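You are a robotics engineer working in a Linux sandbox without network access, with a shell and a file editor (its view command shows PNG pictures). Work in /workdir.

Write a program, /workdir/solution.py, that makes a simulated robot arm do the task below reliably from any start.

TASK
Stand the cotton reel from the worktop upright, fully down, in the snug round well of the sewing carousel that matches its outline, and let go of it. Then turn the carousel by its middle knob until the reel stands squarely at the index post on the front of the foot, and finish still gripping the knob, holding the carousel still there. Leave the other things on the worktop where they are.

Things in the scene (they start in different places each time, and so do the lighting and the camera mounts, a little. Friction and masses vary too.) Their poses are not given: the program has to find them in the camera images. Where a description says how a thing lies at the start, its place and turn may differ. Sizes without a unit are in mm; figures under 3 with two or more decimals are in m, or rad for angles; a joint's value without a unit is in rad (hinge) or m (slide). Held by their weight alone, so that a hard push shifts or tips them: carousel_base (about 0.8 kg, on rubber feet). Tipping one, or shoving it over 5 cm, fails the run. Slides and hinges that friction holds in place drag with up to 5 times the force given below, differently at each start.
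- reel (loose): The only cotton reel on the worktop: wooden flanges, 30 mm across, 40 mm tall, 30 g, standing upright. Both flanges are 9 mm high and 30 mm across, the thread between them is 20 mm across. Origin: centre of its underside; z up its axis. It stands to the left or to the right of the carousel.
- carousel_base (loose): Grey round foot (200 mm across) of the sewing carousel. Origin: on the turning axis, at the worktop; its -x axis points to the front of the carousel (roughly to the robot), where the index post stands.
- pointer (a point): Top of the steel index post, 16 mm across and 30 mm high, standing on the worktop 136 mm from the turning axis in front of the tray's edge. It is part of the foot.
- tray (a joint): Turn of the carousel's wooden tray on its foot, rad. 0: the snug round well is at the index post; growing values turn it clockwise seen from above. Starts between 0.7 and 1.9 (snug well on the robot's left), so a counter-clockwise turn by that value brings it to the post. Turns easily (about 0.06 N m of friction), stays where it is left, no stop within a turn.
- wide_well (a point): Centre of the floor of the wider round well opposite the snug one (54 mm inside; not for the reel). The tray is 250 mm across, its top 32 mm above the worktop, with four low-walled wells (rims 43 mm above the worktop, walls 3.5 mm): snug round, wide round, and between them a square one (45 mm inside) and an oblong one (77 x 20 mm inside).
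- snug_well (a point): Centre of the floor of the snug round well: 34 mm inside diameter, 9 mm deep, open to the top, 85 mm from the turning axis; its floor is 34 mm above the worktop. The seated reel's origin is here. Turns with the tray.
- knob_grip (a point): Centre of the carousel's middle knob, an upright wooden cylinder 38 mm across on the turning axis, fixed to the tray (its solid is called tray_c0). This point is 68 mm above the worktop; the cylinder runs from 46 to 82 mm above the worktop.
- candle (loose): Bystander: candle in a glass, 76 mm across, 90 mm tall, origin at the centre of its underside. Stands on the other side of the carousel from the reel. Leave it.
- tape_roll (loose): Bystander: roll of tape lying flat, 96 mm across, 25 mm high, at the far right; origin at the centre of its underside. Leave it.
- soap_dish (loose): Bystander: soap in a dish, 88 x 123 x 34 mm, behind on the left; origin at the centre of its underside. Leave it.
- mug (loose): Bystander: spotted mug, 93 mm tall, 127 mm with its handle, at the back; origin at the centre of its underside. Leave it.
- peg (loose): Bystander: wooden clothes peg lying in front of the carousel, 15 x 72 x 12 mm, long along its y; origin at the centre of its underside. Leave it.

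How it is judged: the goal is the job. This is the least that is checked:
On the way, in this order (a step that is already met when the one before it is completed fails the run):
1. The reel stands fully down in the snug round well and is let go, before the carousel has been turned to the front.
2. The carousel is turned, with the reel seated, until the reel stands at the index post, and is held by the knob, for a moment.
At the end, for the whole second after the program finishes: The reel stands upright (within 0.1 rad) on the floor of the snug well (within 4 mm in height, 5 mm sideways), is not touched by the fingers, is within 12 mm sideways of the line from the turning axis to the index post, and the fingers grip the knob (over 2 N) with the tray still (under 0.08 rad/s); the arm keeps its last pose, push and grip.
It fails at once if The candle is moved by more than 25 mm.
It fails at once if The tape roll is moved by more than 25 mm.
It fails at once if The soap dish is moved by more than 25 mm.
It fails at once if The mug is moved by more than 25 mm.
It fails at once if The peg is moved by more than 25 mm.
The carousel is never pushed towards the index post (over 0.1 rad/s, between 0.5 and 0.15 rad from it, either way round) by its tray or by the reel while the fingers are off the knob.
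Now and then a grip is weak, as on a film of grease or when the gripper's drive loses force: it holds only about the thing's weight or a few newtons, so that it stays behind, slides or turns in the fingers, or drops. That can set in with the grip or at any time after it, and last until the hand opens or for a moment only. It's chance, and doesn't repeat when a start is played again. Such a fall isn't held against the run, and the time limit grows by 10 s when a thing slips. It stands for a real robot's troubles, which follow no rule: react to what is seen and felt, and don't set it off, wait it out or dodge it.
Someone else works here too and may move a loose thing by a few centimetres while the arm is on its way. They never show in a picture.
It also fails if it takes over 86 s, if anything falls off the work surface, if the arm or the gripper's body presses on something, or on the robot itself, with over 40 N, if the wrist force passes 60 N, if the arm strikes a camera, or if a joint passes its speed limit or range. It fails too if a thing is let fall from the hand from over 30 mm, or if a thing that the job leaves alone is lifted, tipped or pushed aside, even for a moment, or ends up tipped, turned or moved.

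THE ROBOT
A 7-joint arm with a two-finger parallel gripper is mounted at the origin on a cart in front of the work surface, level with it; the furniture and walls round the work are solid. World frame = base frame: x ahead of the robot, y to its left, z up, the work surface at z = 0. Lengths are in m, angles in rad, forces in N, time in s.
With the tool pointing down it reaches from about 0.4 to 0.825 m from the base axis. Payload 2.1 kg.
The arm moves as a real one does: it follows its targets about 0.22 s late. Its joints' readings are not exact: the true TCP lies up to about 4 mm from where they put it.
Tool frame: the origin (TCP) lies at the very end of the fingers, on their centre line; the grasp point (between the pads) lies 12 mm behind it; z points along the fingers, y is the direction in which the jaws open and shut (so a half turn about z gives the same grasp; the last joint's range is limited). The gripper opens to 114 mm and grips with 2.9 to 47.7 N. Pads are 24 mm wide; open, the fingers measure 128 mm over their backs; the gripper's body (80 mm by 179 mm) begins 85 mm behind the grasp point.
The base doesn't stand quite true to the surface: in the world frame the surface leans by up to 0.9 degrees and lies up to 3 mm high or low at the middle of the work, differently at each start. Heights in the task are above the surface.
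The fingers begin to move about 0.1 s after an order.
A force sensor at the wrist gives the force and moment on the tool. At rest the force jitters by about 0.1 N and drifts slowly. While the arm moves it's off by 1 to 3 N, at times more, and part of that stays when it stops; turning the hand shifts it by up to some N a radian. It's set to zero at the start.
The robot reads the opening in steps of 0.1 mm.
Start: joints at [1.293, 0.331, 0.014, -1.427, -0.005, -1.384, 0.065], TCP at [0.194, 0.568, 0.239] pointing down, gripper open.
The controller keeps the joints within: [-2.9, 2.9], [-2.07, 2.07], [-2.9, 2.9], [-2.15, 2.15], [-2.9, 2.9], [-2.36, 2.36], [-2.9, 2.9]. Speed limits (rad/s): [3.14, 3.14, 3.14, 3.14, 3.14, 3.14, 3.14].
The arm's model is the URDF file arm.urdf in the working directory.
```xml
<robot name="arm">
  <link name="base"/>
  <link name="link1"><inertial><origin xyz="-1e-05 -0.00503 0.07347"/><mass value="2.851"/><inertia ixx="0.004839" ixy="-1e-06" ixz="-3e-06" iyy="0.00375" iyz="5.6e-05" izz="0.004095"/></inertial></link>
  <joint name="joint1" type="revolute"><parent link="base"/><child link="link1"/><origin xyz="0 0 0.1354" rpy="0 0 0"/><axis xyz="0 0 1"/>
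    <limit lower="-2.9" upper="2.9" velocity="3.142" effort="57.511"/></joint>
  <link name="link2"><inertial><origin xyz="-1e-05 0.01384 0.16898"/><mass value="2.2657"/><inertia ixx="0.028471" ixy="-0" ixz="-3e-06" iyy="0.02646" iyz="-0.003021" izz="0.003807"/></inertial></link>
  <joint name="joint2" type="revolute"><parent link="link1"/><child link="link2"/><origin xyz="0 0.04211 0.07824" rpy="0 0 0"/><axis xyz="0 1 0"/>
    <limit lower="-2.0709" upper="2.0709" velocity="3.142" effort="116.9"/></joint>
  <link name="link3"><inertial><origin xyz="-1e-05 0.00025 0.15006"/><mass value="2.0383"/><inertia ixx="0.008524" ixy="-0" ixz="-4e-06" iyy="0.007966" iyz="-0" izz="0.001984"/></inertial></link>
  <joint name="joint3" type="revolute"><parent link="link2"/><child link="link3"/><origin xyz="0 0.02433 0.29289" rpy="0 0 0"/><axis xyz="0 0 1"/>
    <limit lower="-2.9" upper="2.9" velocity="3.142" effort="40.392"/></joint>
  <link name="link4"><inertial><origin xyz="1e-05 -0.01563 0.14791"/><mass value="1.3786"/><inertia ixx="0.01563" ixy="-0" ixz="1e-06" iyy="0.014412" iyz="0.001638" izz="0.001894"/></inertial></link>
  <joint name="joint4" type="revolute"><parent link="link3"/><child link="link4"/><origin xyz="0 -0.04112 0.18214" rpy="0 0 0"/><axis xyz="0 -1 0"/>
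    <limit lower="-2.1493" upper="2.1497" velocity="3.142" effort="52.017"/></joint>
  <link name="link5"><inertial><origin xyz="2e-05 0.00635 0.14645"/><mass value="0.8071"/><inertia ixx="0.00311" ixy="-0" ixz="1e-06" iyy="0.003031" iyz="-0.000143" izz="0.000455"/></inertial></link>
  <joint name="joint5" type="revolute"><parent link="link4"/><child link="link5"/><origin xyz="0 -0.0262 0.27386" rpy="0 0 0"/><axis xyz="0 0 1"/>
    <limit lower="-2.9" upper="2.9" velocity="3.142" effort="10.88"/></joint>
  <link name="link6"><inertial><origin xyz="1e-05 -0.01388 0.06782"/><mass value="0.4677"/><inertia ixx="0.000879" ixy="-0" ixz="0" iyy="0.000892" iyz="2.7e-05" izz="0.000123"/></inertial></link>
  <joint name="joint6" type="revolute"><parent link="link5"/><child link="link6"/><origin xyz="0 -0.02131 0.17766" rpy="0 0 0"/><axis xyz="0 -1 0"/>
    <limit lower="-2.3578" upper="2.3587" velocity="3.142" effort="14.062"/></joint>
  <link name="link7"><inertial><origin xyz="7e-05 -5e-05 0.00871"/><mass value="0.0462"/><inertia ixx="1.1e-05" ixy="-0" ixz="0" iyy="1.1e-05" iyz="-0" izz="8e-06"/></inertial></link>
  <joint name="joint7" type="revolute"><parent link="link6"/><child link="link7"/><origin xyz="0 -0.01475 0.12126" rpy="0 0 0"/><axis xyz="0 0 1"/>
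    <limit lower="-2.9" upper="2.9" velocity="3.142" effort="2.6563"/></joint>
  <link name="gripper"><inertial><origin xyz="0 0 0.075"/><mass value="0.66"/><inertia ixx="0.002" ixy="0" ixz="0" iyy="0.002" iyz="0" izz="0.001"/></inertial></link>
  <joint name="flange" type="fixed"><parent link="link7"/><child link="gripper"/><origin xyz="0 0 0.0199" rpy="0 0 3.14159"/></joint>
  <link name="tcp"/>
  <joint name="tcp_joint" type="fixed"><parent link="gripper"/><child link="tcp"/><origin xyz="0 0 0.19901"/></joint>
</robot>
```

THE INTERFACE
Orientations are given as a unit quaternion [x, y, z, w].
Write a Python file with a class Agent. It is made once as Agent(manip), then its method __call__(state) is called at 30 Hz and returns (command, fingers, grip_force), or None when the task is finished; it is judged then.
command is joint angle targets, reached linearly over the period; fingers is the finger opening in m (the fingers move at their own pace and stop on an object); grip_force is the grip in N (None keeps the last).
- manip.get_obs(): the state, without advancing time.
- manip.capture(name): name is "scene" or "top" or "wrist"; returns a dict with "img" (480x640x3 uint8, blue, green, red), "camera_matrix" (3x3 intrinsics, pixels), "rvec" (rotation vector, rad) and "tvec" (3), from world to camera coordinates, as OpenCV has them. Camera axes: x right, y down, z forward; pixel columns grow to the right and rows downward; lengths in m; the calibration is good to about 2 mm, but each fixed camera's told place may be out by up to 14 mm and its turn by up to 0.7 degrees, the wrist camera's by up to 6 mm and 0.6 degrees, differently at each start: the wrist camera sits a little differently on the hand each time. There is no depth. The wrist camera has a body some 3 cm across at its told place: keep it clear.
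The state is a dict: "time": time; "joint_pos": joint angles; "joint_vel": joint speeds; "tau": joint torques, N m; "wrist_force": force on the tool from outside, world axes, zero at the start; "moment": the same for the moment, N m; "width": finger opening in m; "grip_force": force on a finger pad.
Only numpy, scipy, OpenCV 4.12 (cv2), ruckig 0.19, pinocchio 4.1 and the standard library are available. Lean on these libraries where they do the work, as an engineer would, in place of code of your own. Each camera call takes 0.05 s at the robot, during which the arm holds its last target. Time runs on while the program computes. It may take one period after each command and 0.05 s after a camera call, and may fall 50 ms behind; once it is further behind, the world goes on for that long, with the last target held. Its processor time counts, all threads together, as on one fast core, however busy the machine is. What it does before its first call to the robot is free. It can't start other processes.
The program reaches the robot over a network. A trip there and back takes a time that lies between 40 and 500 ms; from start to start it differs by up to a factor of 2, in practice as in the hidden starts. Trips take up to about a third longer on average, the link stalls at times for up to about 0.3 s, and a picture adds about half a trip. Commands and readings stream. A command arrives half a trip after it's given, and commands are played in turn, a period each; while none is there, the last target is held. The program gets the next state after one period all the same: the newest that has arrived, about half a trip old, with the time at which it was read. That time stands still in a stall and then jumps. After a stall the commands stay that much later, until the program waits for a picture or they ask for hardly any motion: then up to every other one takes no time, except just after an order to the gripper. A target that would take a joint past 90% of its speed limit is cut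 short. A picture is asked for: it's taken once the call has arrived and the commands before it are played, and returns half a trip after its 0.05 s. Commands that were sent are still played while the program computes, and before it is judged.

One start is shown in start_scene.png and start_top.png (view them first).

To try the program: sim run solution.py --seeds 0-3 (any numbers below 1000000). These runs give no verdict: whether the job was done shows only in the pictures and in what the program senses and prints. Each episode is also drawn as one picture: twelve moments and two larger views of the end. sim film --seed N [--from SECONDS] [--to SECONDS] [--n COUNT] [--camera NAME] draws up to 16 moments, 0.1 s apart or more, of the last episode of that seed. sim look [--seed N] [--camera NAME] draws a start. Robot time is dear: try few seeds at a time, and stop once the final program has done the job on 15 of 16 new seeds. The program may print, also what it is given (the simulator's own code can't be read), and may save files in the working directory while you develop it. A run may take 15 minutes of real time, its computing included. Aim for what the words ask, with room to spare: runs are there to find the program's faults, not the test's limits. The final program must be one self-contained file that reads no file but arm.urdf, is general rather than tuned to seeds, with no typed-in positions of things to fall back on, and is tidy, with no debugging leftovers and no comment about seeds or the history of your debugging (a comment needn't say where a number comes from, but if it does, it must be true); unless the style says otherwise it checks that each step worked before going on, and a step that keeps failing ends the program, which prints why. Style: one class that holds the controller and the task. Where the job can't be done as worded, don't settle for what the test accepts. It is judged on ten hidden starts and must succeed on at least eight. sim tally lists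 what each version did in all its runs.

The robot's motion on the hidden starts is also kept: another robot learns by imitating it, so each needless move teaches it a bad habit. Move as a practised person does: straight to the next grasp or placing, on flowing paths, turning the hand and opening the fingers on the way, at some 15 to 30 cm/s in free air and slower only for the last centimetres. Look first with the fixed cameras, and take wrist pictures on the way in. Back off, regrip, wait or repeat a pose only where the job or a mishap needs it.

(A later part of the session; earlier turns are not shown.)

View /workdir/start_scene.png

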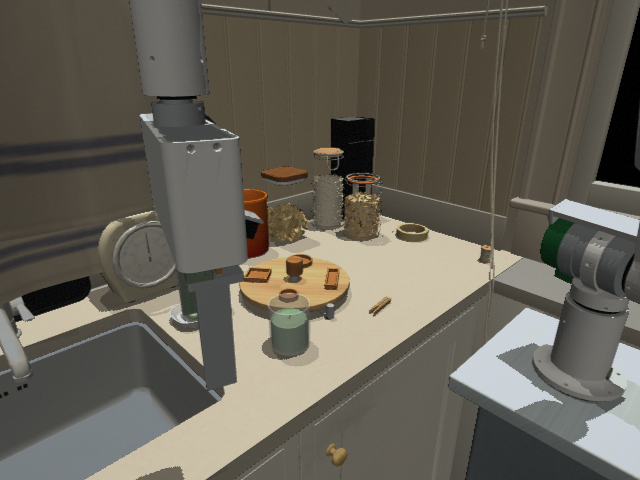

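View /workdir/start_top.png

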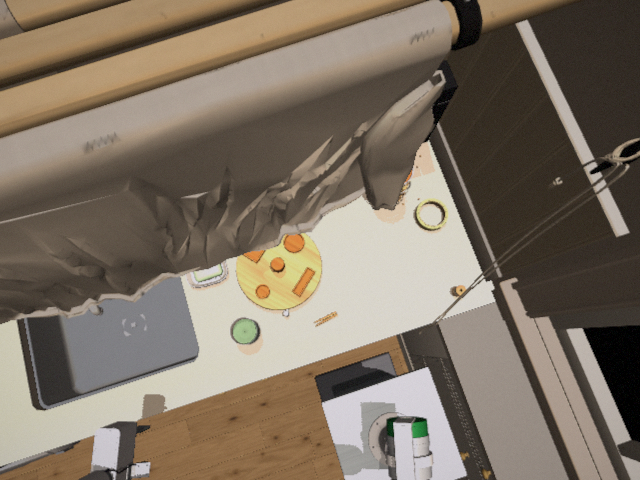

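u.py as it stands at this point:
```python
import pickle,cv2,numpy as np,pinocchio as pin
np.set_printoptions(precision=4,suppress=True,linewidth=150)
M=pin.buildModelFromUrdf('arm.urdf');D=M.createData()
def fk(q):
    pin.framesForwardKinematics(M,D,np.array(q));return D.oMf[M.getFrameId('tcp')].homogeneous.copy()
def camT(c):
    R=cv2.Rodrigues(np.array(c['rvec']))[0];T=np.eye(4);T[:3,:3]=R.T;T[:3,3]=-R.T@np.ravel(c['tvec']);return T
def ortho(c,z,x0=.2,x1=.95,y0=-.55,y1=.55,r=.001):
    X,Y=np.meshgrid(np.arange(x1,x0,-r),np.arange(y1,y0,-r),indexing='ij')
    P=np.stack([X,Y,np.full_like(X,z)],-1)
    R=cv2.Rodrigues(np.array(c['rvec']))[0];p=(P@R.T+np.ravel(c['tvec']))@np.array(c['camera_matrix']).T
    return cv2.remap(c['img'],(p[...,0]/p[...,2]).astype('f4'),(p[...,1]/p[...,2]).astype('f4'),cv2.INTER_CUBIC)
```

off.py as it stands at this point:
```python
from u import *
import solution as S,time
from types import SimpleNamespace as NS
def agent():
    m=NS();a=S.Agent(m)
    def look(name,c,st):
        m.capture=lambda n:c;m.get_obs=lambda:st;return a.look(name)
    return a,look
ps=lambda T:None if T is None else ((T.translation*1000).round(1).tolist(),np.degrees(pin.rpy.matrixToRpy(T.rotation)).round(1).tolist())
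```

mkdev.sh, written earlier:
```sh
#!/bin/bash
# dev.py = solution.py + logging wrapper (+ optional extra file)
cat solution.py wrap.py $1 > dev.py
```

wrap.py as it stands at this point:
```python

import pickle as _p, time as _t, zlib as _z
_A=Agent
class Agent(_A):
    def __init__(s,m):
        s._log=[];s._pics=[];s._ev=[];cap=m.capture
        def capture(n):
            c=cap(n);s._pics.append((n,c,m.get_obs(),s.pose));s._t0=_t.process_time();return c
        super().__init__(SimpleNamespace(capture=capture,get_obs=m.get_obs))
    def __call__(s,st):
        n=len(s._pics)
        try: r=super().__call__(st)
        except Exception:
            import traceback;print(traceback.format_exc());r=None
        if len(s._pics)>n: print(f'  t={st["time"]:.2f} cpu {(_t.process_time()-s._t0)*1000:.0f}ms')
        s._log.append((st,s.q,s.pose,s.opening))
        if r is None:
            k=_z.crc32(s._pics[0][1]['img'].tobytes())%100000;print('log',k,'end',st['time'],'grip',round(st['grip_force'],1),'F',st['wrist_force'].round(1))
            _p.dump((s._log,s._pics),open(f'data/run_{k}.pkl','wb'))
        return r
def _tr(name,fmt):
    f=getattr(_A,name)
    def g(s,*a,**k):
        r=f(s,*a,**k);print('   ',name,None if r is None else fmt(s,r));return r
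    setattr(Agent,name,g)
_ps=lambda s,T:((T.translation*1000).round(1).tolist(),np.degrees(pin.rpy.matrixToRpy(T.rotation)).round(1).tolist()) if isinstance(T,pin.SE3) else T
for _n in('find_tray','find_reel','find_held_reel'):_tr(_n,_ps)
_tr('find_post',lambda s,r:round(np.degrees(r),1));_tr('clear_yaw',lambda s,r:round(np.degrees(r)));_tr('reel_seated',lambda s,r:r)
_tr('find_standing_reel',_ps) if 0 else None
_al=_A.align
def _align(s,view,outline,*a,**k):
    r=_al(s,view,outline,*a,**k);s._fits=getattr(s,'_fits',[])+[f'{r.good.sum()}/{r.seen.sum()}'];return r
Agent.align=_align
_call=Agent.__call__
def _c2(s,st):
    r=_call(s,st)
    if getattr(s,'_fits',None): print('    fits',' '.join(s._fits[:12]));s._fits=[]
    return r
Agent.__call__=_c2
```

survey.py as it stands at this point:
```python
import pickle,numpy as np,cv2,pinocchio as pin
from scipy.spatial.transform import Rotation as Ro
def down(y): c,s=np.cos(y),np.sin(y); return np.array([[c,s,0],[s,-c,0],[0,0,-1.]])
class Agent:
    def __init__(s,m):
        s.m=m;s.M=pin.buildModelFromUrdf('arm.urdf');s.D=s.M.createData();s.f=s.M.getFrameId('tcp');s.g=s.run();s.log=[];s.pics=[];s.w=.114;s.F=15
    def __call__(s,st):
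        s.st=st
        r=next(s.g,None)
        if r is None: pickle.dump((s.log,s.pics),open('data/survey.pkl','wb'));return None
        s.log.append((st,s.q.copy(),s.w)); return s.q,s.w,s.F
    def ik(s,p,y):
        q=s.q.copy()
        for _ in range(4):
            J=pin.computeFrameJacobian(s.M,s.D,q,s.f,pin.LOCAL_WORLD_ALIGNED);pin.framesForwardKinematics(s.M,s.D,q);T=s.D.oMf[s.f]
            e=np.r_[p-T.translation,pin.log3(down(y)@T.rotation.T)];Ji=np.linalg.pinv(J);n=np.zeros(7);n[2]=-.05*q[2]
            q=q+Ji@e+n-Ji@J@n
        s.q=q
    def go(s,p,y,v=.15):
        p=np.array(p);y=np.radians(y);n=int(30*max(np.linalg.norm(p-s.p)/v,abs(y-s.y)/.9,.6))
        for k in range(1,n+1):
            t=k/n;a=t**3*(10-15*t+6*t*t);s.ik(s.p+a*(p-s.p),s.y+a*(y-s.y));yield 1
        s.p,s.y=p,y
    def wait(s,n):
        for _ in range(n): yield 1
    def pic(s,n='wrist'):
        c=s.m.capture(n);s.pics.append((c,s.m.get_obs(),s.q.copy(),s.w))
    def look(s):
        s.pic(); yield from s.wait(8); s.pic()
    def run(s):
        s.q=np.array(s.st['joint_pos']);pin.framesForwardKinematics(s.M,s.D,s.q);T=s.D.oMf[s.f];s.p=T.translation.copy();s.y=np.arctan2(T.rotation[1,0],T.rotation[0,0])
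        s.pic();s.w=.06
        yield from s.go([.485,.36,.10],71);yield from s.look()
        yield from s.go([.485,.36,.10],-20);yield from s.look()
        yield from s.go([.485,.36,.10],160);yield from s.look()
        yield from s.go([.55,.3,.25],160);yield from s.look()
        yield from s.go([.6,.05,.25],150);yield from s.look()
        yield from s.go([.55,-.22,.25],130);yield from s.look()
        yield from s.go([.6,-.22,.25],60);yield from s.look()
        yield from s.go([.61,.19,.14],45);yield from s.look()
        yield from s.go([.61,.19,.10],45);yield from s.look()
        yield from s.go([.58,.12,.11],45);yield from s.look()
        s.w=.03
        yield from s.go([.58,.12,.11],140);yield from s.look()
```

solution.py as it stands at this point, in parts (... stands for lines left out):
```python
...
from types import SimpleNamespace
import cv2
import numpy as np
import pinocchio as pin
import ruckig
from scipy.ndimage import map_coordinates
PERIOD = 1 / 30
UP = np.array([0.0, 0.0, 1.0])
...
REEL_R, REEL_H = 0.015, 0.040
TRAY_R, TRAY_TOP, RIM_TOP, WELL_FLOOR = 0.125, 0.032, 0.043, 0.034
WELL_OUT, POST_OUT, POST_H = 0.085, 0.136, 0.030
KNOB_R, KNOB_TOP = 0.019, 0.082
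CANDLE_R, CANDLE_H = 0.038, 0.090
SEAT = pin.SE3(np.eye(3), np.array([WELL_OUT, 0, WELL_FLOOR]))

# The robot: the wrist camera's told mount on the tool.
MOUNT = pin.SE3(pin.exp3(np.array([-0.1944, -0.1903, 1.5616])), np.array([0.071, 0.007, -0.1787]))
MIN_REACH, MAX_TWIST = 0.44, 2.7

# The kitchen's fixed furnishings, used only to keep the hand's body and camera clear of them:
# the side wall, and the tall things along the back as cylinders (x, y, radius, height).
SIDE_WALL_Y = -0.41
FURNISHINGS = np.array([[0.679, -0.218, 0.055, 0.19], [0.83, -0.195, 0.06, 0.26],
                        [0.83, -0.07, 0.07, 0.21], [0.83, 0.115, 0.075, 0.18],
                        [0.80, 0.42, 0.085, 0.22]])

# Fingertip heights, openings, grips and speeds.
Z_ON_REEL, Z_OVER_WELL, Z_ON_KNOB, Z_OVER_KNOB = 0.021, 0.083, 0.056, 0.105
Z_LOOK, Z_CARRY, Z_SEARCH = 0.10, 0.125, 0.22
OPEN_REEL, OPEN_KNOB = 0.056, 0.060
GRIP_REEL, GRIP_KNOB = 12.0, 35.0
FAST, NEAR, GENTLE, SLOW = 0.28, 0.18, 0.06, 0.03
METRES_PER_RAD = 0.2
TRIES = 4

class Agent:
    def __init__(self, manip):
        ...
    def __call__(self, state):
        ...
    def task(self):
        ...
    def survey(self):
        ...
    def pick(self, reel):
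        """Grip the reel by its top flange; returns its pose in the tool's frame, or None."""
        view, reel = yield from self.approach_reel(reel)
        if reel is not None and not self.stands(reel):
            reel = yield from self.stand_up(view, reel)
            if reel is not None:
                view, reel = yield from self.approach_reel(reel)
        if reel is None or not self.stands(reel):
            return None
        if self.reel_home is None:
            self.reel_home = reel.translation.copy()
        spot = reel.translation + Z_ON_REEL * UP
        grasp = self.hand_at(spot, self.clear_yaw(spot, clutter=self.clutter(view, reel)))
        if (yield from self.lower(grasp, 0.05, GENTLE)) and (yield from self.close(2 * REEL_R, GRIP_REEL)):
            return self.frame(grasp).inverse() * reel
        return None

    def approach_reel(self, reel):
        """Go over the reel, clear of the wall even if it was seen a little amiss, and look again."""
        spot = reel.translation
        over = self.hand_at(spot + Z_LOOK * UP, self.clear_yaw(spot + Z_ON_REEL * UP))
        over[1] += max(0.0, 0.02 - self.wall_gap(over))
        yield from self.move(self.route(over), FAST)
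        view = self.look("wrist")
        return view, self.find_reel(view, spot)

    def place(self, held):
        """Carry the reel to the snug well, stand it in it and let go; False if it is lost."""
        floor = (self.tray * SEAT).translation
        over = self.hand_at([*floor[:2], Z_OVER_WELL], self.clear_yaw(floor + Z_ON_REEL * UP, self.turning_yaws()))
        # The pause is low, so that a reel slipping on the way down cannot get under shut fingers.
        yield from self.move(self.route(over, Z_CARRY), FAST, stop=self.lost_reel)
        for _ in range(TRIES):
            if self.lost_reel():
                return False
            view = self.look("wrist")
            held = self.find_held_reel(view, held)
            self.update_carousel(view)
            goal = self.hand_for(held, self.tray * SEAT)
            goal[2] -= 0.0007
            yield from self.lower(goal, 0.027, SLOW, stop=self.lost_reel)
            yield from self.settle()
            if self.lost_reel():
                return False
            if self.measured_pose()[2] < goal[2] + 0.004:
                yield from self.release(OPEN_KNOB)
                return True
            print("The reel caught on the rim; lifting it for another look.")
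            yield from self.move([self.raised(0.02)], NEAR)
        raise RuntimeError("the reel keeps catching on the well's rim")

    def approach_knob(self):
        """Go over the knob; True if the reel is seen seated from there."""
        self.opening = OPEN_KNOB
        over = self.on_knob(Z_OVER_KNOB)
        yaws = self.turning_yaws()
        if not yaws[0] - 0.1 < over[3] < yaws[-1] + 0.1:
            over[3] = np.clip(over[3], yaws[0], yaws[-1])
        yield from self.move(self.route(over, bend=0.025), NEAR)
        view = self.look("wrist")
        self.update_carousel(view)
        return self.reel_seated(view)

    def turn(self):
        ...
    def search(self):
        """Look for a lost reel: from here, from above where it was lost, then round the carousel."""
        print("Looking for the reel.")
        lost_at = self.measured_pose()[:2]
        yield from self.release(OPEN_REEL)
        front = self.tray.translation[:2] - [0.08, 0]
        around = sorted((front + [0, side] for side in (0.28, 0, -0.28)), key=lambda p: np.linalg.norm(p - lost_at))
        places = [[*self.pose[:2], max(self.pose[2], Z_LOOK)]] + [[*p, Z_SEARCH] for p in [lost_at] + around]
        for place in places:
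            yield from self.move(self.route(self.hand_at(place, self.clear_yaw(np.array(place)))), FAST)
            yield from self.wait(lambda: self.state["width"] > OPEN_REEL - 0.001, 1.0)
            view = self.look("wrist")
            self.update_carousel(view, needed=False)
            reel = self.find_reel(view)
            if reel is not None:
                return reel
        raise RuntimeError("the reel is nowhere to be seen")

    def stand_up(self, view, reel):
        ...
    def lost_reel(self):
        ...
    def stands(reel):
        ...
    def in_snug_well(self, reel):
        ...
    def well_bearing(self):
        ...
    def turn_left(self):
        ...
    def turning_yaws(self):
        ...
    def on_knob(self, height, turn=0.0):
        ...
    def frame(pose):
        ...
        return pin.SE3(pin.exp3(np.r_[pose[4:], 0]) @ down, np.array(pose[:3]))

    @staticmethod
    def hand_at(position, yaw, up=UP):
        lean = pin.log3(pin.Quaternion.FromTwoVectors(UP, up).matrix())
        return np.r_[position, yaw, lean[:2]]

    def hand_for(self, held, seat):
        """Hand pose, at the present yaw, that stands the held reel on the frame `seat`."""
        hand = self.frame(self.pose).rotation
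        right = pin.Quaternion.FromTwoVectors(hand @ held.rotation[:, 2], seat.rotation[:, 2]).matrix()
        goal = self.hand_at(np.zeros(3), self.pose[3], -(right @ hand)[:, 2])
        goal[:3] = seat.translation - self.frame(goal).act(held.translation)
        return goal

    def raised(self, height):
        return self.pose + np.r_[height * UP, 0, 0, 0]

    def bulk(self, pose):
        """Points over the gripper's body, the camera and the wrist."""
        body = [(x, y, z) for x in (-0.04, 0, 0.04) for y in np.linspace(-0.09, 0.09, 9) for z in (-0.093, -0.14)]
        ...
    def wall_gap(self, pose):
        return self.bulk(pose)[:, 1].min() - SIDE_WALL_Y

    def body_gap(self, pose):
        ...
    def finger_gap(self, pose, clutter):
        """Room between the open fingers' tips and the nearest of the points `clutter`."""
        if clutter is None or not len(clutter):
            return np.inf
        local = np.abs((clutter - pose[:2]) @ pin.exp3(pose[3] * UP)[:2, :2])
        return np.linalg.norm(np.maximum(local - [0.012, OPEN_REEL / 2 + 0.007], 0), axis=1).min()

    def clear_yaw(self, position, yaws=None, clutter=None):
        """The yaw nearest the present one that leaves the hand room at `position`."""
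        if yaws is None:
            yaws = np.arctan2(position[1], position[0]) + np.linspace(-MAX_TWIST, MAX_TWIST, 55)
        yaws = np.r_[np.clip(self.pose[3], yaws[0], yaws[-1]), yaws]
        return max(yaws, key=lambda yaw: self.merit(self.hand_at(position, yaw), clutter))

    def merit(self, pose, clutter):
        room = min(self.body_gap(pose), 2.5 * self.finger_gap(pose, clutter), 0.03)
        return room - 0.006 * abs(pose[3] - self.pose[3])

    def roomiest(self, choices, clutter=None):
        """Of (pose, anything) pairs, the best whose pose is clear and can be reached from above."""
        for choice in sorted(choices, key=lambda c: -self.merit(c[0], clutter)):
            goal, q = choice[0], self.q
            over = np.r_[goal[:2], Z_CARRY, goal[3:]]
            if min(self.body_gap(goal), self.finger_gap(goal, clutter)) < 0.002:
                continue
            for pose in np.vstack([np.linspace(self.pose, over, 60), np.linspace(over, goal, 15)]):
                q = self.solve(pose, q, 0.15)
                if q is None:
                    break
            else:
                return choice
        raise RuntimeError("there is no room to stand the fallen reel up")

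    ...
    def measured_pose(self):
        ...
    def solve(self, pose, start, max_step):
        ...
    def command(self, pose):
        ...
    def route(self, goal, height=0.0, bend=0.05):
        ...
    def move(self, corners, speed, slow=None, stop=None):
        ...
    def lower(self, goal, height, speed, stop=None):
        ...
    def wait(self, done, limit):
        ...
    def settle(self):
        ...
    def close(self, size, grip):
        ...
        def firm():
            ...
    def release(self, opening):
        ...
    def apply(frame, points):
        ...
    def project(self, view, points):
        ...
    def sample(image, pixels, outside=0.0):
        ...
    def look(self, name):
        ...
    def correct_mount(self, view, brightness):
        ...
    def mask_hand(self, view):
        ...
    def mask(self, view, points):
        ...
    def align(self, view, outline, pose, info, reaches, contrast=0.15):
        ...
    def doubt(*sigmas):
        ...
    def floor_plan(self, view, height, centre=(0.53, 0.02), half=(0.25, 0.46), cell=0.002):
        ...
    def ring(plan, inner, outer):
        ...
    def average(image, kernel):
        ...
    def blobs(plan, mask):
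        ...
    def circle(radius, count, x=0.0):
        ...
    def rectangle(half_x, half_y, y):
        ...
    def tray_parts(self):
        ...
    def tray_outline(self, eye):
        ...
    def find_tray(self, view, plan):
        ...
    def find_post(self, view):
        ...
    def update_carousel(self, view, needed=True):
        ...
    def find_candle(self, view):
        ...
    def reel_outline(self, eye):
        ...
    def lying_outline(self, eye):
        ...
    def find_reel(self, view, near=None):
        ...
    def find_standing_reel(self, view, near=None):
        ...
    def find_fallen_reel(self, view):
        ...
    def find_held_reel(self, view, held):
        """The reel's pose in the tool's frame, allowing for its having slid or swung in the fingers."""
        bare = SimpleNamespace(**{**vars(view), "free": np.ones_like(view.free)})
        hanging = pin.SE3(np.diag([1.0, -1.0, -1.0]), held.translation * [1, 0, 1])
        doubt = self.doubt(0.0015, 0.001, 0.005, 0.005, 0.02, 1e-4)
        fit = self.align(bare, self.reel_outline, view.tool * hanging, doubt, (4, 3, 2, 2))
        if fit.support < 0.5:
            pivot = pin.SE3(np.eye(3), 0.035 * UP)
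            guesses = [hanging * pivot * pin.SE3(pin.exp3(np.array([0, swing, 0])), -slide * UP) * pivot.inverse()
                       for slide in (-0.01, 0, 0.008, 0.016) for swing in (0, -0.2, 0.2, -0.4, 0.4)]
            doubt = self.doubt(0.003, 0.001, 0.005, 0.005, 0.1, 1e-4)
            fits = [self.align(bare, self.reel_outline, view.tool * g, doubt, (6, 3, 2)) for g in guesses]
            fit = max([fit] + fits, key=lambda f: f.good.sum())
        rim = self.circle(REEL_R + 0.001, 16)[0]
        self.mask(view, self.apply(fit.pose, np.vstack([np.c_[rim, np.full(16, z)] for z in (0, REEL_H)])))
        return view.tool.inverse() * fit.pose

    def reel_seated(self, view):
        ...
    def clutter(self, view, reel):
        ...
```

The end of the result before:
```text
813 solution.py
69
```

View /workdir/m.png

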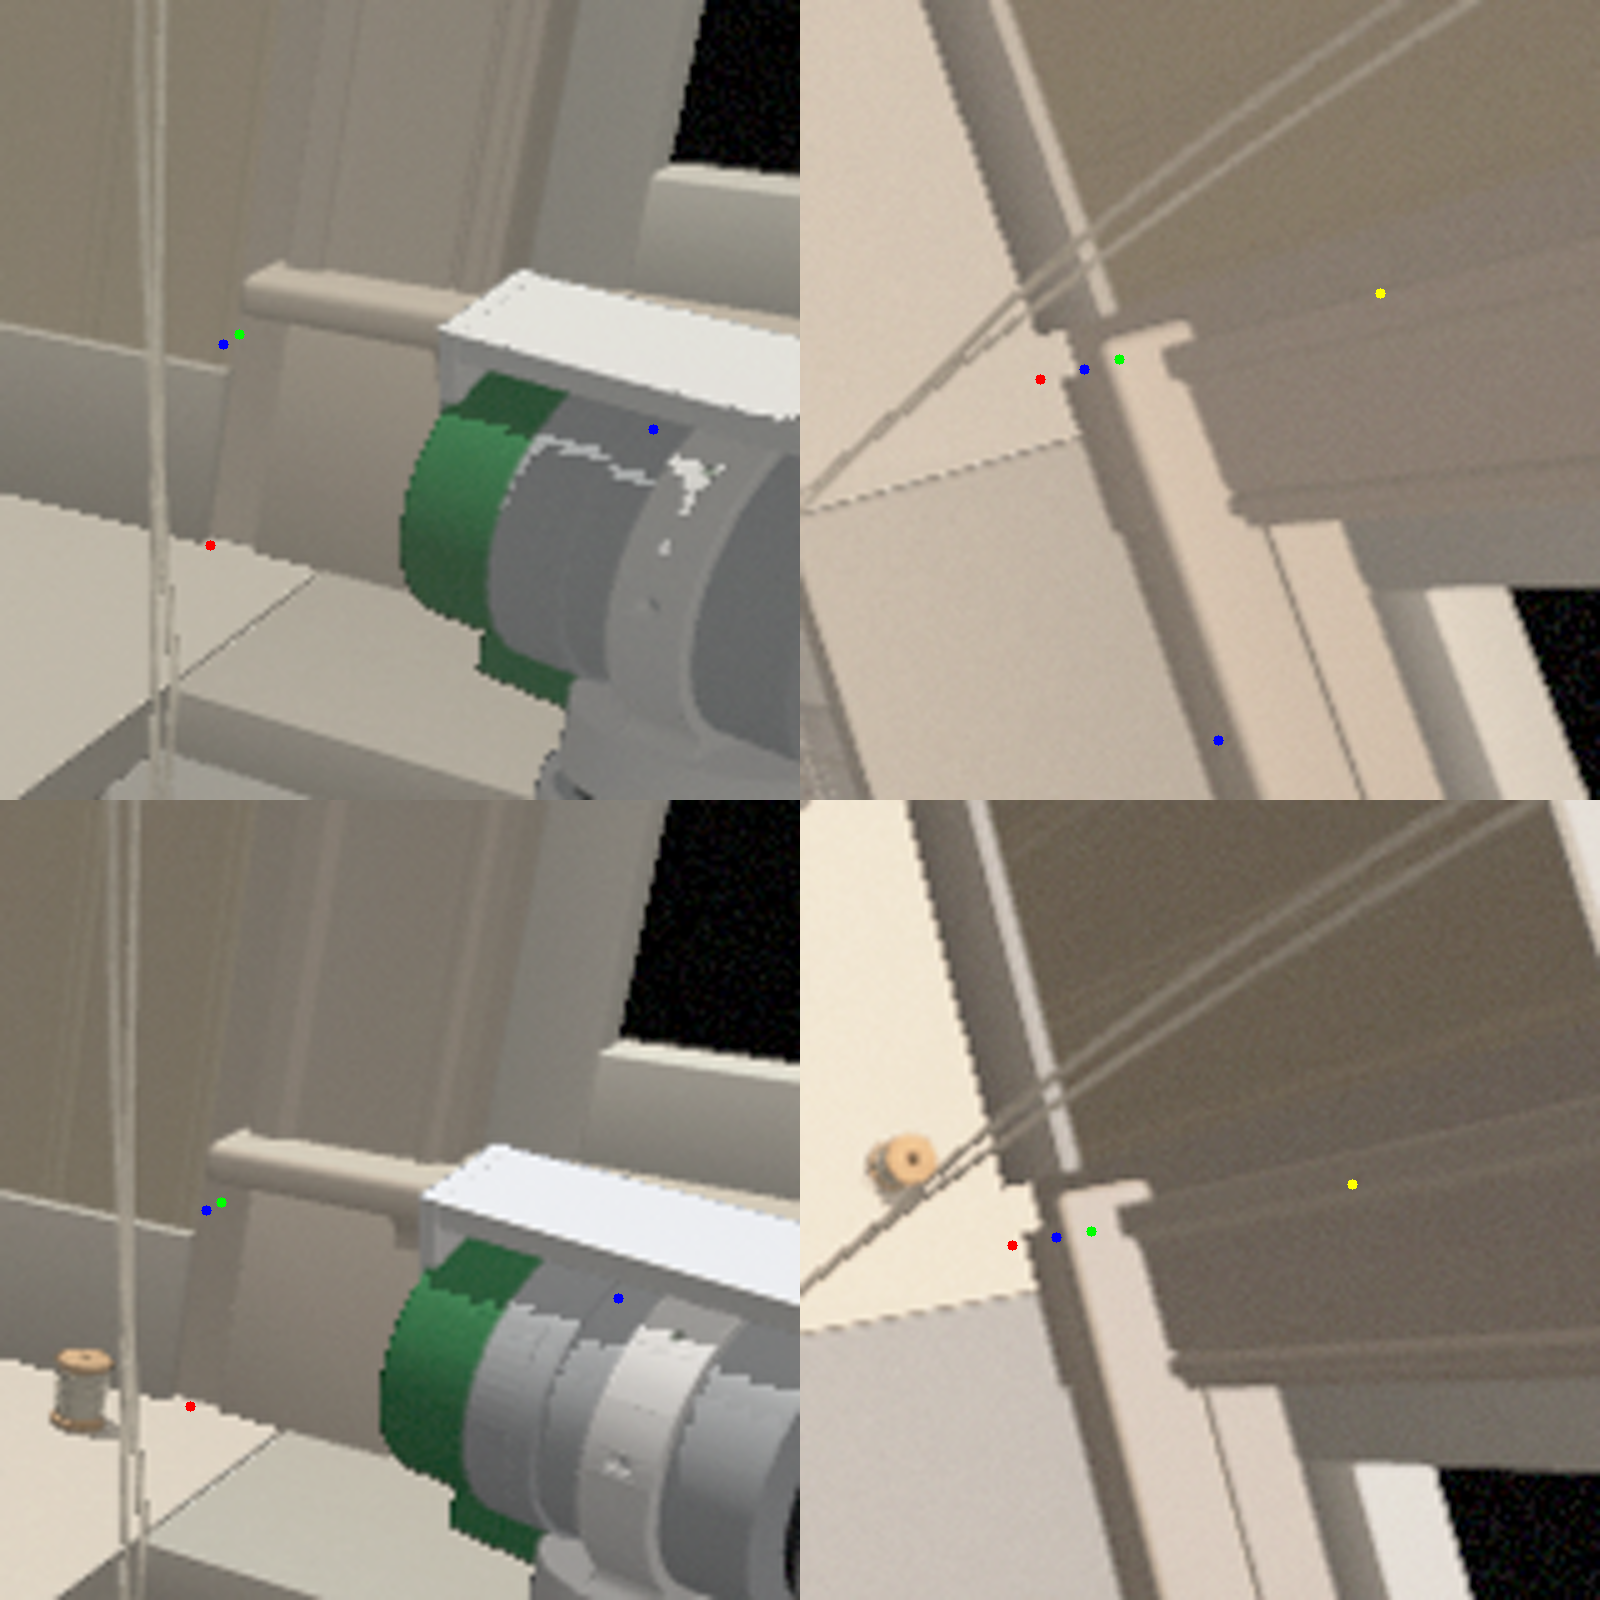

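```bash
cd /workdir; cat > edh.py <<'E'
s=open('solution.py').read()
def cut(a,b,new):
    global s
    i=s.index(a);j=s.index(b,i) if b else len(s);s=s[:i]+new+s[j:]
def rep(a,b):
    global s
    assert s.count(a)==1,(a,s.count(a));s=s.replace(a,b)
E
cat edh.py > ed2.py; sed -n '/^rep(.*left, firm/,$p' ed.py >> ed2.py; python3 ed2.py
cat edh.py > ed.py; cat >> ed.py <<'E'
cut("# the side wall, and","FURNISHINGS =",'''# the side wall, its window sill (as far back as SILL_X), and the tall things along the back
# as cylinders (x, y, radius, height).
WALL_Y, SILL_Y, SILL_X = -0.41, -0.375, 0.34
''')
rep("        return self.bulk(pose)[:, 1].min() - SIDE_WALL_Y",'''        x, y, _ = self.bulk(pose).T
        return (y - np.where(x < SILL_X, SILL_Y, WALL_Y)).min()

    def off_wall(self, pose):
        return pose + max(0.0, 0.02 - self.wall_gap(pose)) * np.eye(6)[1]''')
rep("Z_ON_REEL, Z_OVER_WELL, Z_ON_KNOB, Z_OVER_KNOB = 0.021, 0.083, 0.056, 0.105\nZ_LOOK, Z_CARRY, Z_SEARCH = 0.10, 0.125, 0.22","Z_ON_KNOB, Z_OVER_KNOB, Z_LOOK, Z_CARRY, Z_SEARCH = 0.056, 0.105, 0.10, 0.125, 0.22")
rep("""        spot = reel.translation + Z_ON_REEL * UP
        grasp = self.hand_at(spot, self.clear_yaw(spot, clutter=self.clutter(view, reel)))
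""","""        grasp = self.grasp_pose(reel.translation, self.clutter(view, reel))
""")
rep("""        over = self.hand_at(spot + Z_LOOK * UP, self.clear_yaw(spot + Z_ON_REEL * UP))
        over[1] += max(0.0, 0.02 - self.wall_gap(over))
        yield from self.move(self.route(over), FAST)
""","""        over = self.off_wall(self.grasp_pose(spot))
        over[2] = spot[2] + Z_LOOK
        yield from self.move(self.route(over), FAST)
""")
cut("        floor = (self.tray * SEAT)","        # The pause",'''        yaws = self.turning_yaws()
        over = max((self.hand_for(held, yaw) for yaw in [np.clip(self.pose[3], yaws[0], yaws[-1]), *yaws]), key=self.merit)
        over[2] += 0.028
''')
rep("self.hand_for(held, self.tray * SEAT)","self.hand_for(held, self.pose[3])")
rep("yield from self.lower(goal, 0.027, SLOW, stop=self.lost_reel)","yield from self.lower(goal, max(0.02, self.pose[2] - goal[2]), SLOW, stop=self.lost_reel)")
cut("    def hand_for(","    def raised",'''    def hand_for(self, held, yaw):
        """Hand pose that stands the held reel on the floor of the snug well."""
        seat, hand = self.tray * SEAT, self.frame(self.hand_at(np.zeros(3), yaw)).rotation
        right = pin.Quaternion.FromTwoVectors(hand @ held.rotation[:, 2], seat.rotation[:, 2]).matrix()
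        goal = self.hand_at(np.zeros(3), yaw, -(right @ hand)[:, 2])
        goal[:3] = seat.translation - self.frame(goal).act(held.translation)
        return goal

''')
cut("    def clear_yaw(","    def roomiest",'''    def yaws_at(self, position):
        """The present yaw, if the last joint allows it at `position`, and a spread of others."""
        yaws = np.arctan2(position[1], position[0]) + np.linspace(-MAX_TWIST, MAX_TWIST, 55)
        return np.r_[np.clip(self.pose[3], yaws[0], yaws[-1]), yaws]

    def grasp_pose(self, spot, clutter=None):
        """Pads on the top flange of a reel at `spot`, the hand turned or leant only as far as room demands."""
        best = None
        for lean in (0.0, 0.25, 0.5):
            ups = [(yaw, pin.exp3(yaw * UP) @ [np.sin(lean), 0, np.cos(lean)]) for yaw in self.yaws_at(spot)]
            poses = [self.hand_at(spot + 0.035 * UP - 0.014 * up, yaw, up) for yaw, up in ups]
            best = max(poses if best is None else [best] + poses, key=lambda pose: self.merit(pose, clutter))
            if self.body_gap(best) > 0.012:
                break
        return best

    def merit(self, pose, clutter=None):
        """Room for the hand, up to what is plenty, less a little for turning it."""
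        room = min(self.body_gap(pose), 2.5 * self.finger_gap(pose, clutter), 0.025)
        return room - 0.006 * abs(pose[3] - self.pose[3])

''')
rep("            yield from self.move(self.route(self.hand_at(place, self.clear_yaw(np.array(place)))), FAST)",
"""            over = max((self.hand_at(place, yaw) for yaw in self.yaws_at(place)), key=self.merit)
            yield from self.move(self.route(self.off_wall(over)), FAST)""")
cut("        bare = SimpleNamespace(**","        rim = self.circle(REEL_R + 0.001",'''        def outline(eye):
            """Less what sinks into the pads; the lower flange may also show against the darker well."""
            points, tangents = self.reel_outline(eye)
            clear, low = np.abs(points[:, 1]) < self.state["width"] / 2 - 0.0005, points[:, 2] < 0.005
            return np.vstack([points[clear], points[low]]), np.vstack([tangents[clear], -tangents[low]])

        def fit_from(slide, swing, doubt, reaches):
            pivot = pin.SE3(np.eye(3), 0.035 * UP)
            moved = pivot * pin.SE3(pin.exp3(np.array([0, swing, 0])), -slide * UP) * pivot.inverse()
            return self.align(bare, outline, view.tool * hanging * moved, doubt, reaches)

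        bare = SimpleNamespace(**{**vars(view), "free": np.ones_like(view.free)})
        lean = pin.Quaternion.FromTwoVectors(-UP, held.rotation[:, 2] * [1, 0, 1]).matrix()
        hanging = pin.SE3(lean @ np.diag([1.0, -1.0, -1.0]), held.translation * [1, 0, 1])
        fit = fit_from(0, 0, self.doubt(0.001, 0.001, 0.004, 0.005, 0.015, 1e-4), (4, 3, 2, 2))
        if fit.good.sum() < 40:
            doubt = self.doubt(0.0015, 0.001, 0.005, 0.005, 0.05, 1e-4)
            tries = [(fit_from(slide, swing, doubt, (6, 3, 2)), swing)
                     for slide in (-0.01, 0, 0.008, 0.016) for swing in (0, -0.15, 0.15, -0.3, 0.3)]
            fit = max([(fit, 0)] + tries, key=lambda t: t[0].good.sum() - 30 * abs(t[1]))[0]
            if fit.good.sum() < 20:
                raise RuntimeError("the reel cannot be made out between the fingers")
''')
open('solution.py','w').write(s)
E
python3 ed.py; sed -i "s/_tr('clear_yaw',lambda s,r:round(np.degrees(r)))/_tr('grasp_pose',lambda s,r:(np.degrees(r[3:]).round().tolist(),round(s.body_gap(r)*1000)))/" wrap.py
cat > ins.py <<'E'
from u import *
import sys
for k in sys.argv[1:]:
    log,P=pickle.load(open(f'data/run_{k}.pkl','rb'))
    for i in range(1,len(log)):
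      if log[i][3]==.06 and log[i-1][3]==0 and log[i][0]['width']<.033:
        g=log[i][2];seg=log[i-70:i+12];X=np.array([fk(s[0]['joint_pos'])[:3,3] for s in seg]);F=np.array([s[0]['wrist_force'] for s in seg])
        j=np.argmax(X[:,2]<g[2]+.009);print(k,'lateral at rim',((X[j]-g[:3])*1000).round(1),'max after',(np.linalg.norm(X[j:,:2]-g[:2],axis=1).max()*1000).round(1),'dF max',np.abs(F[j:]-F[j-8:j].mean(0)).max(0).round(1),'end',((X[-1]-g[:3])*1000).round(1))
E
python3 ins.py 60545 28771 42181 53626 48547; python3 -c "
from off import *
for k in(85389,60545,28771,42181,53626,48547):
    log,P=pickle.load(open(f'data/run_{k}.pkl','rb'));a,look=agent()
    for p in P[1:4]: v=look(*p[:3])
    al=a.align;n=[]
    def al2(*x,**k):
        r=al(*x,**k);n.append(int(r.good.sum()));return r
    a.align=al2
    for z in(.021,.013,.005,.03): n.clear();print(k,z,ps(a.find_held_reel(v,pin.SE3(np.diag([1.,-1,-1]),np.array([0,0,z])))),n[:1],len(n))
log,P=pickle.load(open('data/survey.pkl','rb'));a,look=agent();look('wrist',*P[0][:2]);a.tray=pin.SE3(np.eye(3),np.array([.58,.12,0]));a.post=3
for i in (18,20,22): v=look('wrist',*P[i][:2]);a.update_carousel(v,False);print(ps(a.tray),a.reel_seated(v))
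a.pose=np.array([0,0,0,1.24,0,0])
for x in np.arange(.33,.64,.04):
    r=[]
    for y in(-.15,-.2,-.25,-.3,-.33,-.36):
        g=a.grasp_pose(np.array([x,y,0]));r.append(f'{np.degrees(g[3]):4.0f}/{np.degrees(np.hypot(*g[4:])):2.0f}/{a.body_gap(g)*1000:4.0f}')
    print(round(x,2),*r,sep='  ')
"
```

```text
60545 lateral at rim [0.3 0.1 8.6] max after 0.4 dF max [0.2 0.4 0.4] end [0.  0.  0.1]
28771 lateral at rim [0.  0.7 8.6] max after 1.2 dF max [0.4 0.3 0.6] end [-0.  -0.1  0.1]
42181 lateral at rim [-0.   0.8  8.7] max after 0.8 dF max [0.3 0.4 0.6] end [ 0.  -0.1  0.1]
53626 lateral at rim [ 0.2 -0.   8.6] max after 0.2 dF max [0.4 0.6 0.4] end [0.  0.  0.1]
48547 lateral at rim [ 0.4 -0.5  7.7] max after 0.6 dF max [0.3 0.5 0.5] end [0.  0.  0.1]
85389 0.021 ([0.3, -0.7, 19.6], [-179.7, 0.2, 0.0]) [70] 1
85389 0.013 ([0.4, -0.7, 18.9], [-179.7, 0.1, 0.0]) [70] 1
85389 0.005 ([0.7, -0.7, 18.1], [-179.7, 0.1, 0.0]) [21] 21
85389 0.03 ([0.3, -0.7, 19.3], [-179.7, 0.2, 0.0]) [20] 21
60545 0.021 ([1.8, 0.1, 20.6], [179.7, 0.9, -0.0]) [64] 1
60545 0.013 ([2.0, 0.2, 20.2], [179.7, 0.9, -0.0]) [22] 21
60545 0.005 ([2.0, 0.2, 20.2], [179.7, 0.9, -0.0]) [24] 21
60545 0.03 ([1.6, 0.1, 21.7], [179.7, 1.0, -0.0]) [65] 1
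28771 0.021 ([0.4, -0.1, 19.0], [-179.7, -0.0, -0.0]) [67] 1
28771 0.013 ([0.9, -0.1, 17.0], [-179.6, -0.2, -0.0]) [68] 1
28771 0.005 ([0.5, -0.1, 18.5], [-179.7, -0.1, -0.0]) [22] 21
28771 0.03 ([0.0, -0.2, 20.5], [-179.8, 0.1, 0.0]) [67] 1
42181 0.021 ([1.5, -0.5, 18.8], [-179.4, 0.2, 0.0]) [71] 1
42181 0.013 ([2.8, -0.3, 14.1], [-179.4, -0.2, -0.0]) [27] 21
42181 0.005 ([2.8, -0.3, 14.1], [-179.4, -0.2, -0.0]) [26] 21
42181 0.03 ([1.1, -0.5, 20.1], [-179.4, 0.3, 0.0]) [70] 1
53626 0.021 ([0.9, -0.3, 19.9], [-179.8, 0.5, 0.0]) [70] 1
53626 0.013 ([1.0, -0.3, 19.5], [-179.8, 0.4, 0.0]) [26] 21
53626 0.005 ([1.0, -0.3, 19.5], [-179.8, 0.4, 0.0]) [22] 21
53626 0.03 ([0.6, -0.3, 21.0], [-179.8, 0.6, 0.0]) [70] 1
48547 0.021 ([0.8, -0.5, 19.6], [-179.7, 0.2, 0.0]) [66] 1
48547 0.013 ([1.0, -0.4, 19.0], [-179.6, 0.2, 0.0]) [66] 1
48547 0.005 ([1.0, -0.5, 19.1], [-179.6, 0.2, 0.0]) [24] 21
48547 0.03 ([0.6, -0.5, 20.4], [-179.7, 0.3, 0.0]) [66] 1
([567.5, 123.8, 1.2], [0.3, -0.7, 64.5]) False
([567.6, 123.4, 1.1], [0.2, -0.5, 64.6]) False
([567.4, 123.3, 1.1], [0.5, -0.3, 64.5]) False
0.33    71/ 0/ 180    71/ 0/ 130    71/ 0/  80    71/ 0/  30    71/14/  27    71/29/  18
0.37    71/ 0/ 169    71/ 0/ 143    71/ 0/  93    71/ 0/  43    73/ 0/  13    76/29/  28
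0.41    71/ 0/ 132    71/ 0/ 118    71/ 0/  93    71/ 0/  43    76/ 0/  19    79/14/  13
0.45    71/ 0/  94    71/ 0/  79    71/ 0/  78    71/ 0/  43    84/ 0/  31    87/14/  27
0.49    71/ 0/  56    71/ 0/  40    71/ 0/  39    71/ 0/  43    81/ 0/  26    90/14/  30
0.53   110/ 0/  25   134/ 0/  22    55/ 0/  18    71/ 0/  34    83/ 0/  29    86/14/  25
0.57   128/ 0/  26   135/14/  16  -161/ 0/  19     1/ 0/  16    85/ 0/  24    88/14/  22
0.61   129/14/  23   137/29/  11  -154/29/  24  -124/ 0/  12    98/ 0/   3    90/ 0/  10
```

```bash
cd /workdir; cat edh.py > ed.py; cat >> ed.py <<'E'
rep("            if self.body_gap(best) > 0.012:\n","            if self.body_gap(best) > 0.015 and abs(best[3] - self.pose[3]) < 1.3:\n")
rep("less a little for turning it.","less a little for turning and leaning it.")
rep("return room - 0.006 * abs(pose[3] - self.pose[3])","return room - 0.007 * abs(pose[3] - self.pose[3]) - 0.01 * np.linalg.norm(pose[4:])")
rep("            goal[2] -= 0.0007\n","")
open('solution.py','w').write(s)
E
python3 ed.py; python3 -c "
from off import *
a,look=agent();a.pose=np.array([0,0,0,1.24,0,0])
for x in np.arange(.53,.64,.02):
    r=[]
    for y in(-.15,-.2,-.25,-.28,-.3,-.33,-.36):
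        g=a.grasp_pose(np.array([x,y,0]));r.append(f'{np.degrees(g[3]):4.0f}/{np.degrees(np.hypot(*g[4:])):2.0f}/{a.body_gap(g)*1000:4.0f}')
    print(round(x,2),*r,sep='  ')
"; ./mkdev.sh; sim run dev.py --seeds 9,31,35,45 | grep -v "find_post\|cpu [0-9][0-9]ms"
```

```text
0.53   110/ 0/  25   134/ 0/  22    55/ 0/  18    64/ 0/  28    71/ 0/  34    83/ 0/  29    86/14/  25
0.55   122/ 0/  32   135/14/  30    56/ 0/   4    65/ 0/  13    71/ 0/  20    84/ 0/  30    87/14/  26
0.57   128/ 0/  26   135/14/  16  -138/14/  29  -135/ 0/  27     1/ 0/  16    85/ 0/  24    88/14/  22
0.59   140/ 0/  17   136/29/  24  -155/29/  34  -169/14/  25  -124/ 0/  23    91/ 0/  13    89/ 0/   8
0.61   129/14/  23   137/29/  11  -154/29/  24    61/ 0/  -9    71/ 0/  -9    98/ 0/   3    90/ 0/  10
0.63   101/29/  25   137/29/  -4  -148/29/   6    62/ 0/ -16    71/ 0/  -9    71/ 0/  -9    85/ 0/   2
seed 9: ran (7.91 s, 0.12 s of it while the program computed)
  peaks (forces smoothed over 0.04 s; joint_speed as a share of its limit): {'wrist_N': 0.8, 'joint_speed': 0.29}; upsets: ['reel was moved 22 mm at 4.7 s']
  printed:
        find_tray ([623.4, -18.6, 0.0], [0.0, -0.0, 101.6])
        grasp_pose ([71.0, -14.0, 5.0], 25)
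      t=0.00 cpu 123ms
        fits 83/84 236/302
        find_reel ([328.8, -356.3, -0.6], [0.3, 0.3, 0.0])
        grasp_pose ([71.0, -27.0, 9.0], 21)
        fits 84/90 116/116
    Stopped: the hand's path leaves the arm's reach
    log 80465 end 6.35 grip 0.0 F [ 0.4 -0.1 -0.5]
seed 31: ran (21.26 s, 0.16 s of it while the program computed)
  peaks (forces smoothed over 0.04 s; joint_speed as a share of its limit): {'wrist_N': 12.77, 'joint_speed': 0.41}; upsets: ['reel was moved 18 mm at 4.4 s']
  printed:
        find_tray ([576.8, 32.0, 0.0], [-0.0, 0.0, 91.9])
        grasp_pose ([135.0, -10.0, -10.0], 18)
      t=0.00 cpu 101ms
        fits 77/86 263/302
        find_reel ([547.8, -189.6, -3.6], [0.5, -0.2, -0.0])
        grasp_pose ([136.0, 0.0, 0.0], 19)
        fits 88/90 116/116
        find_held_reel ([0.8, 0.1, 17.8], [179.7, -0.1, 0.0])
        find_tray ([562.3, 31.3, -0.1], [-1.1, -0.7, 92.2])
        fits 79/90 59/123 117/120
        find_tray ([562.4, 30.9, 0.0], [-0.9, -0.3, 92.0])
        reel_seated True
        fits 84/90 208/228 30/102
        find_tray ([561.4, 31.0, 0.0], [-0.6, 0.5, 177.2])
        reel_seated True
    Done: the well is 2.3 mm off the line to the post.
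    log 52989 end 19.15 grip 35.0 F [-4.1 -0.9 12.4]
        fits 78/90 185/208 38/111
seed 35: ran (18.38 s, 0.08 s of it while the program computed)
  peaks (forces smoothed over 0.04 s; joint_speed as a share of its limit): {'wrist_N': 9.85, 'joint_speed': 0.27}; upsets: ['reel was moved 22 mm at 4.1 s']
  printed:
        find_tray ([558.9, -49.1, 0.0], [-0.0, -0.0, 151.4])
        grasp_pose ([73.0, 0.0, 0.0], 24)
      t=0.00 cpu 133ms
        fits 84/86 245/302
        find_reel ([557.8, -340.8, -5.3], [0.5, 0.2, 0.0])
        grasp_pose ([89.0, 0.0, 0.0], 27)
        fits 89/90 116/116
        find_held_reel ([1.0, -0.2, 19.5], [-179.8, 0.8, 0.0])
        find_tray ([558.5, -46.3, -0.3], [-0.0, -0.9, 151.1])
        fits 80/90 72/123 198/204
        find_tray ([558.9, -46.2, -1.4], [-0.4, -0.6, 151.2])
        reel_seated True
        fits 88/90 224/238 44/116
        find_tray ([558.5, -46.3, -1.5], [-0.9, -0.2, -162.3])
        reel_seated True
    Done: the well is 0.5 mm off the line to the post.
    log 31067 end 16.5833 grip 35.0 F [0.5 0.6 9.8]
        fits 80/90 187/214 45/116
seed 45: ran (19.81 s, 0.16 s of it while the program computed)
  peaks (forces smoothed over 0.04 s; joint_speed as a share of its limit): {'wrist_N': 11.57, 'joint_speed': 0.27}
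  printed:
        find_tray ([591.9, -39.8, 0.0], [0.0, 0.0, 117.3])
        grasp_pose ([71.0, 0.0, 0.0], 24)
      t=0.00 cpu 112ms
        fits 82/84 248/302
        find_reel ([603.1, 329.6, -2.3], [0.2, -0.1, -0.0])
        grasp_pose ([71.0, 0.0, 0.0], 22)
        fits 84/90 107/111
        find_held_reel ([0.7, -0.2, 18.9], [-179.9, -0.0, -0.0])
        find_tray ([577.8, -25.7, 0.7], [0.2, -0.4, 117.3])
        fits 83/90 63/119 153/160
        find_tray ([578.0, -25.9, 0.3], [0.2, -0.3, 117.3])
        reel_seated True
        fits 86/90 224/241 41/113
        find_tray ([577.7, -26.0, 0.2], [-0.4, -0.5, -169.1])
        reel_seated True
    Done: the well is 2.5 mm off the line to the post.
    log 1737 end 17.575 grip 35.0 F [-2.3  1.2 11.4]
        fits 81/90 183/212 44/116
seed 9 drawn, picture: /workdir/pics/film_24_9.png
seed 31 drawn, picture: /workdir/pics/film_24_31.png
seed 35 drawn, picture: /workdir/pics/film_24_35.png
seed 45 drawn, picture: /workdir/pics/film_24_45.png
4 run
```

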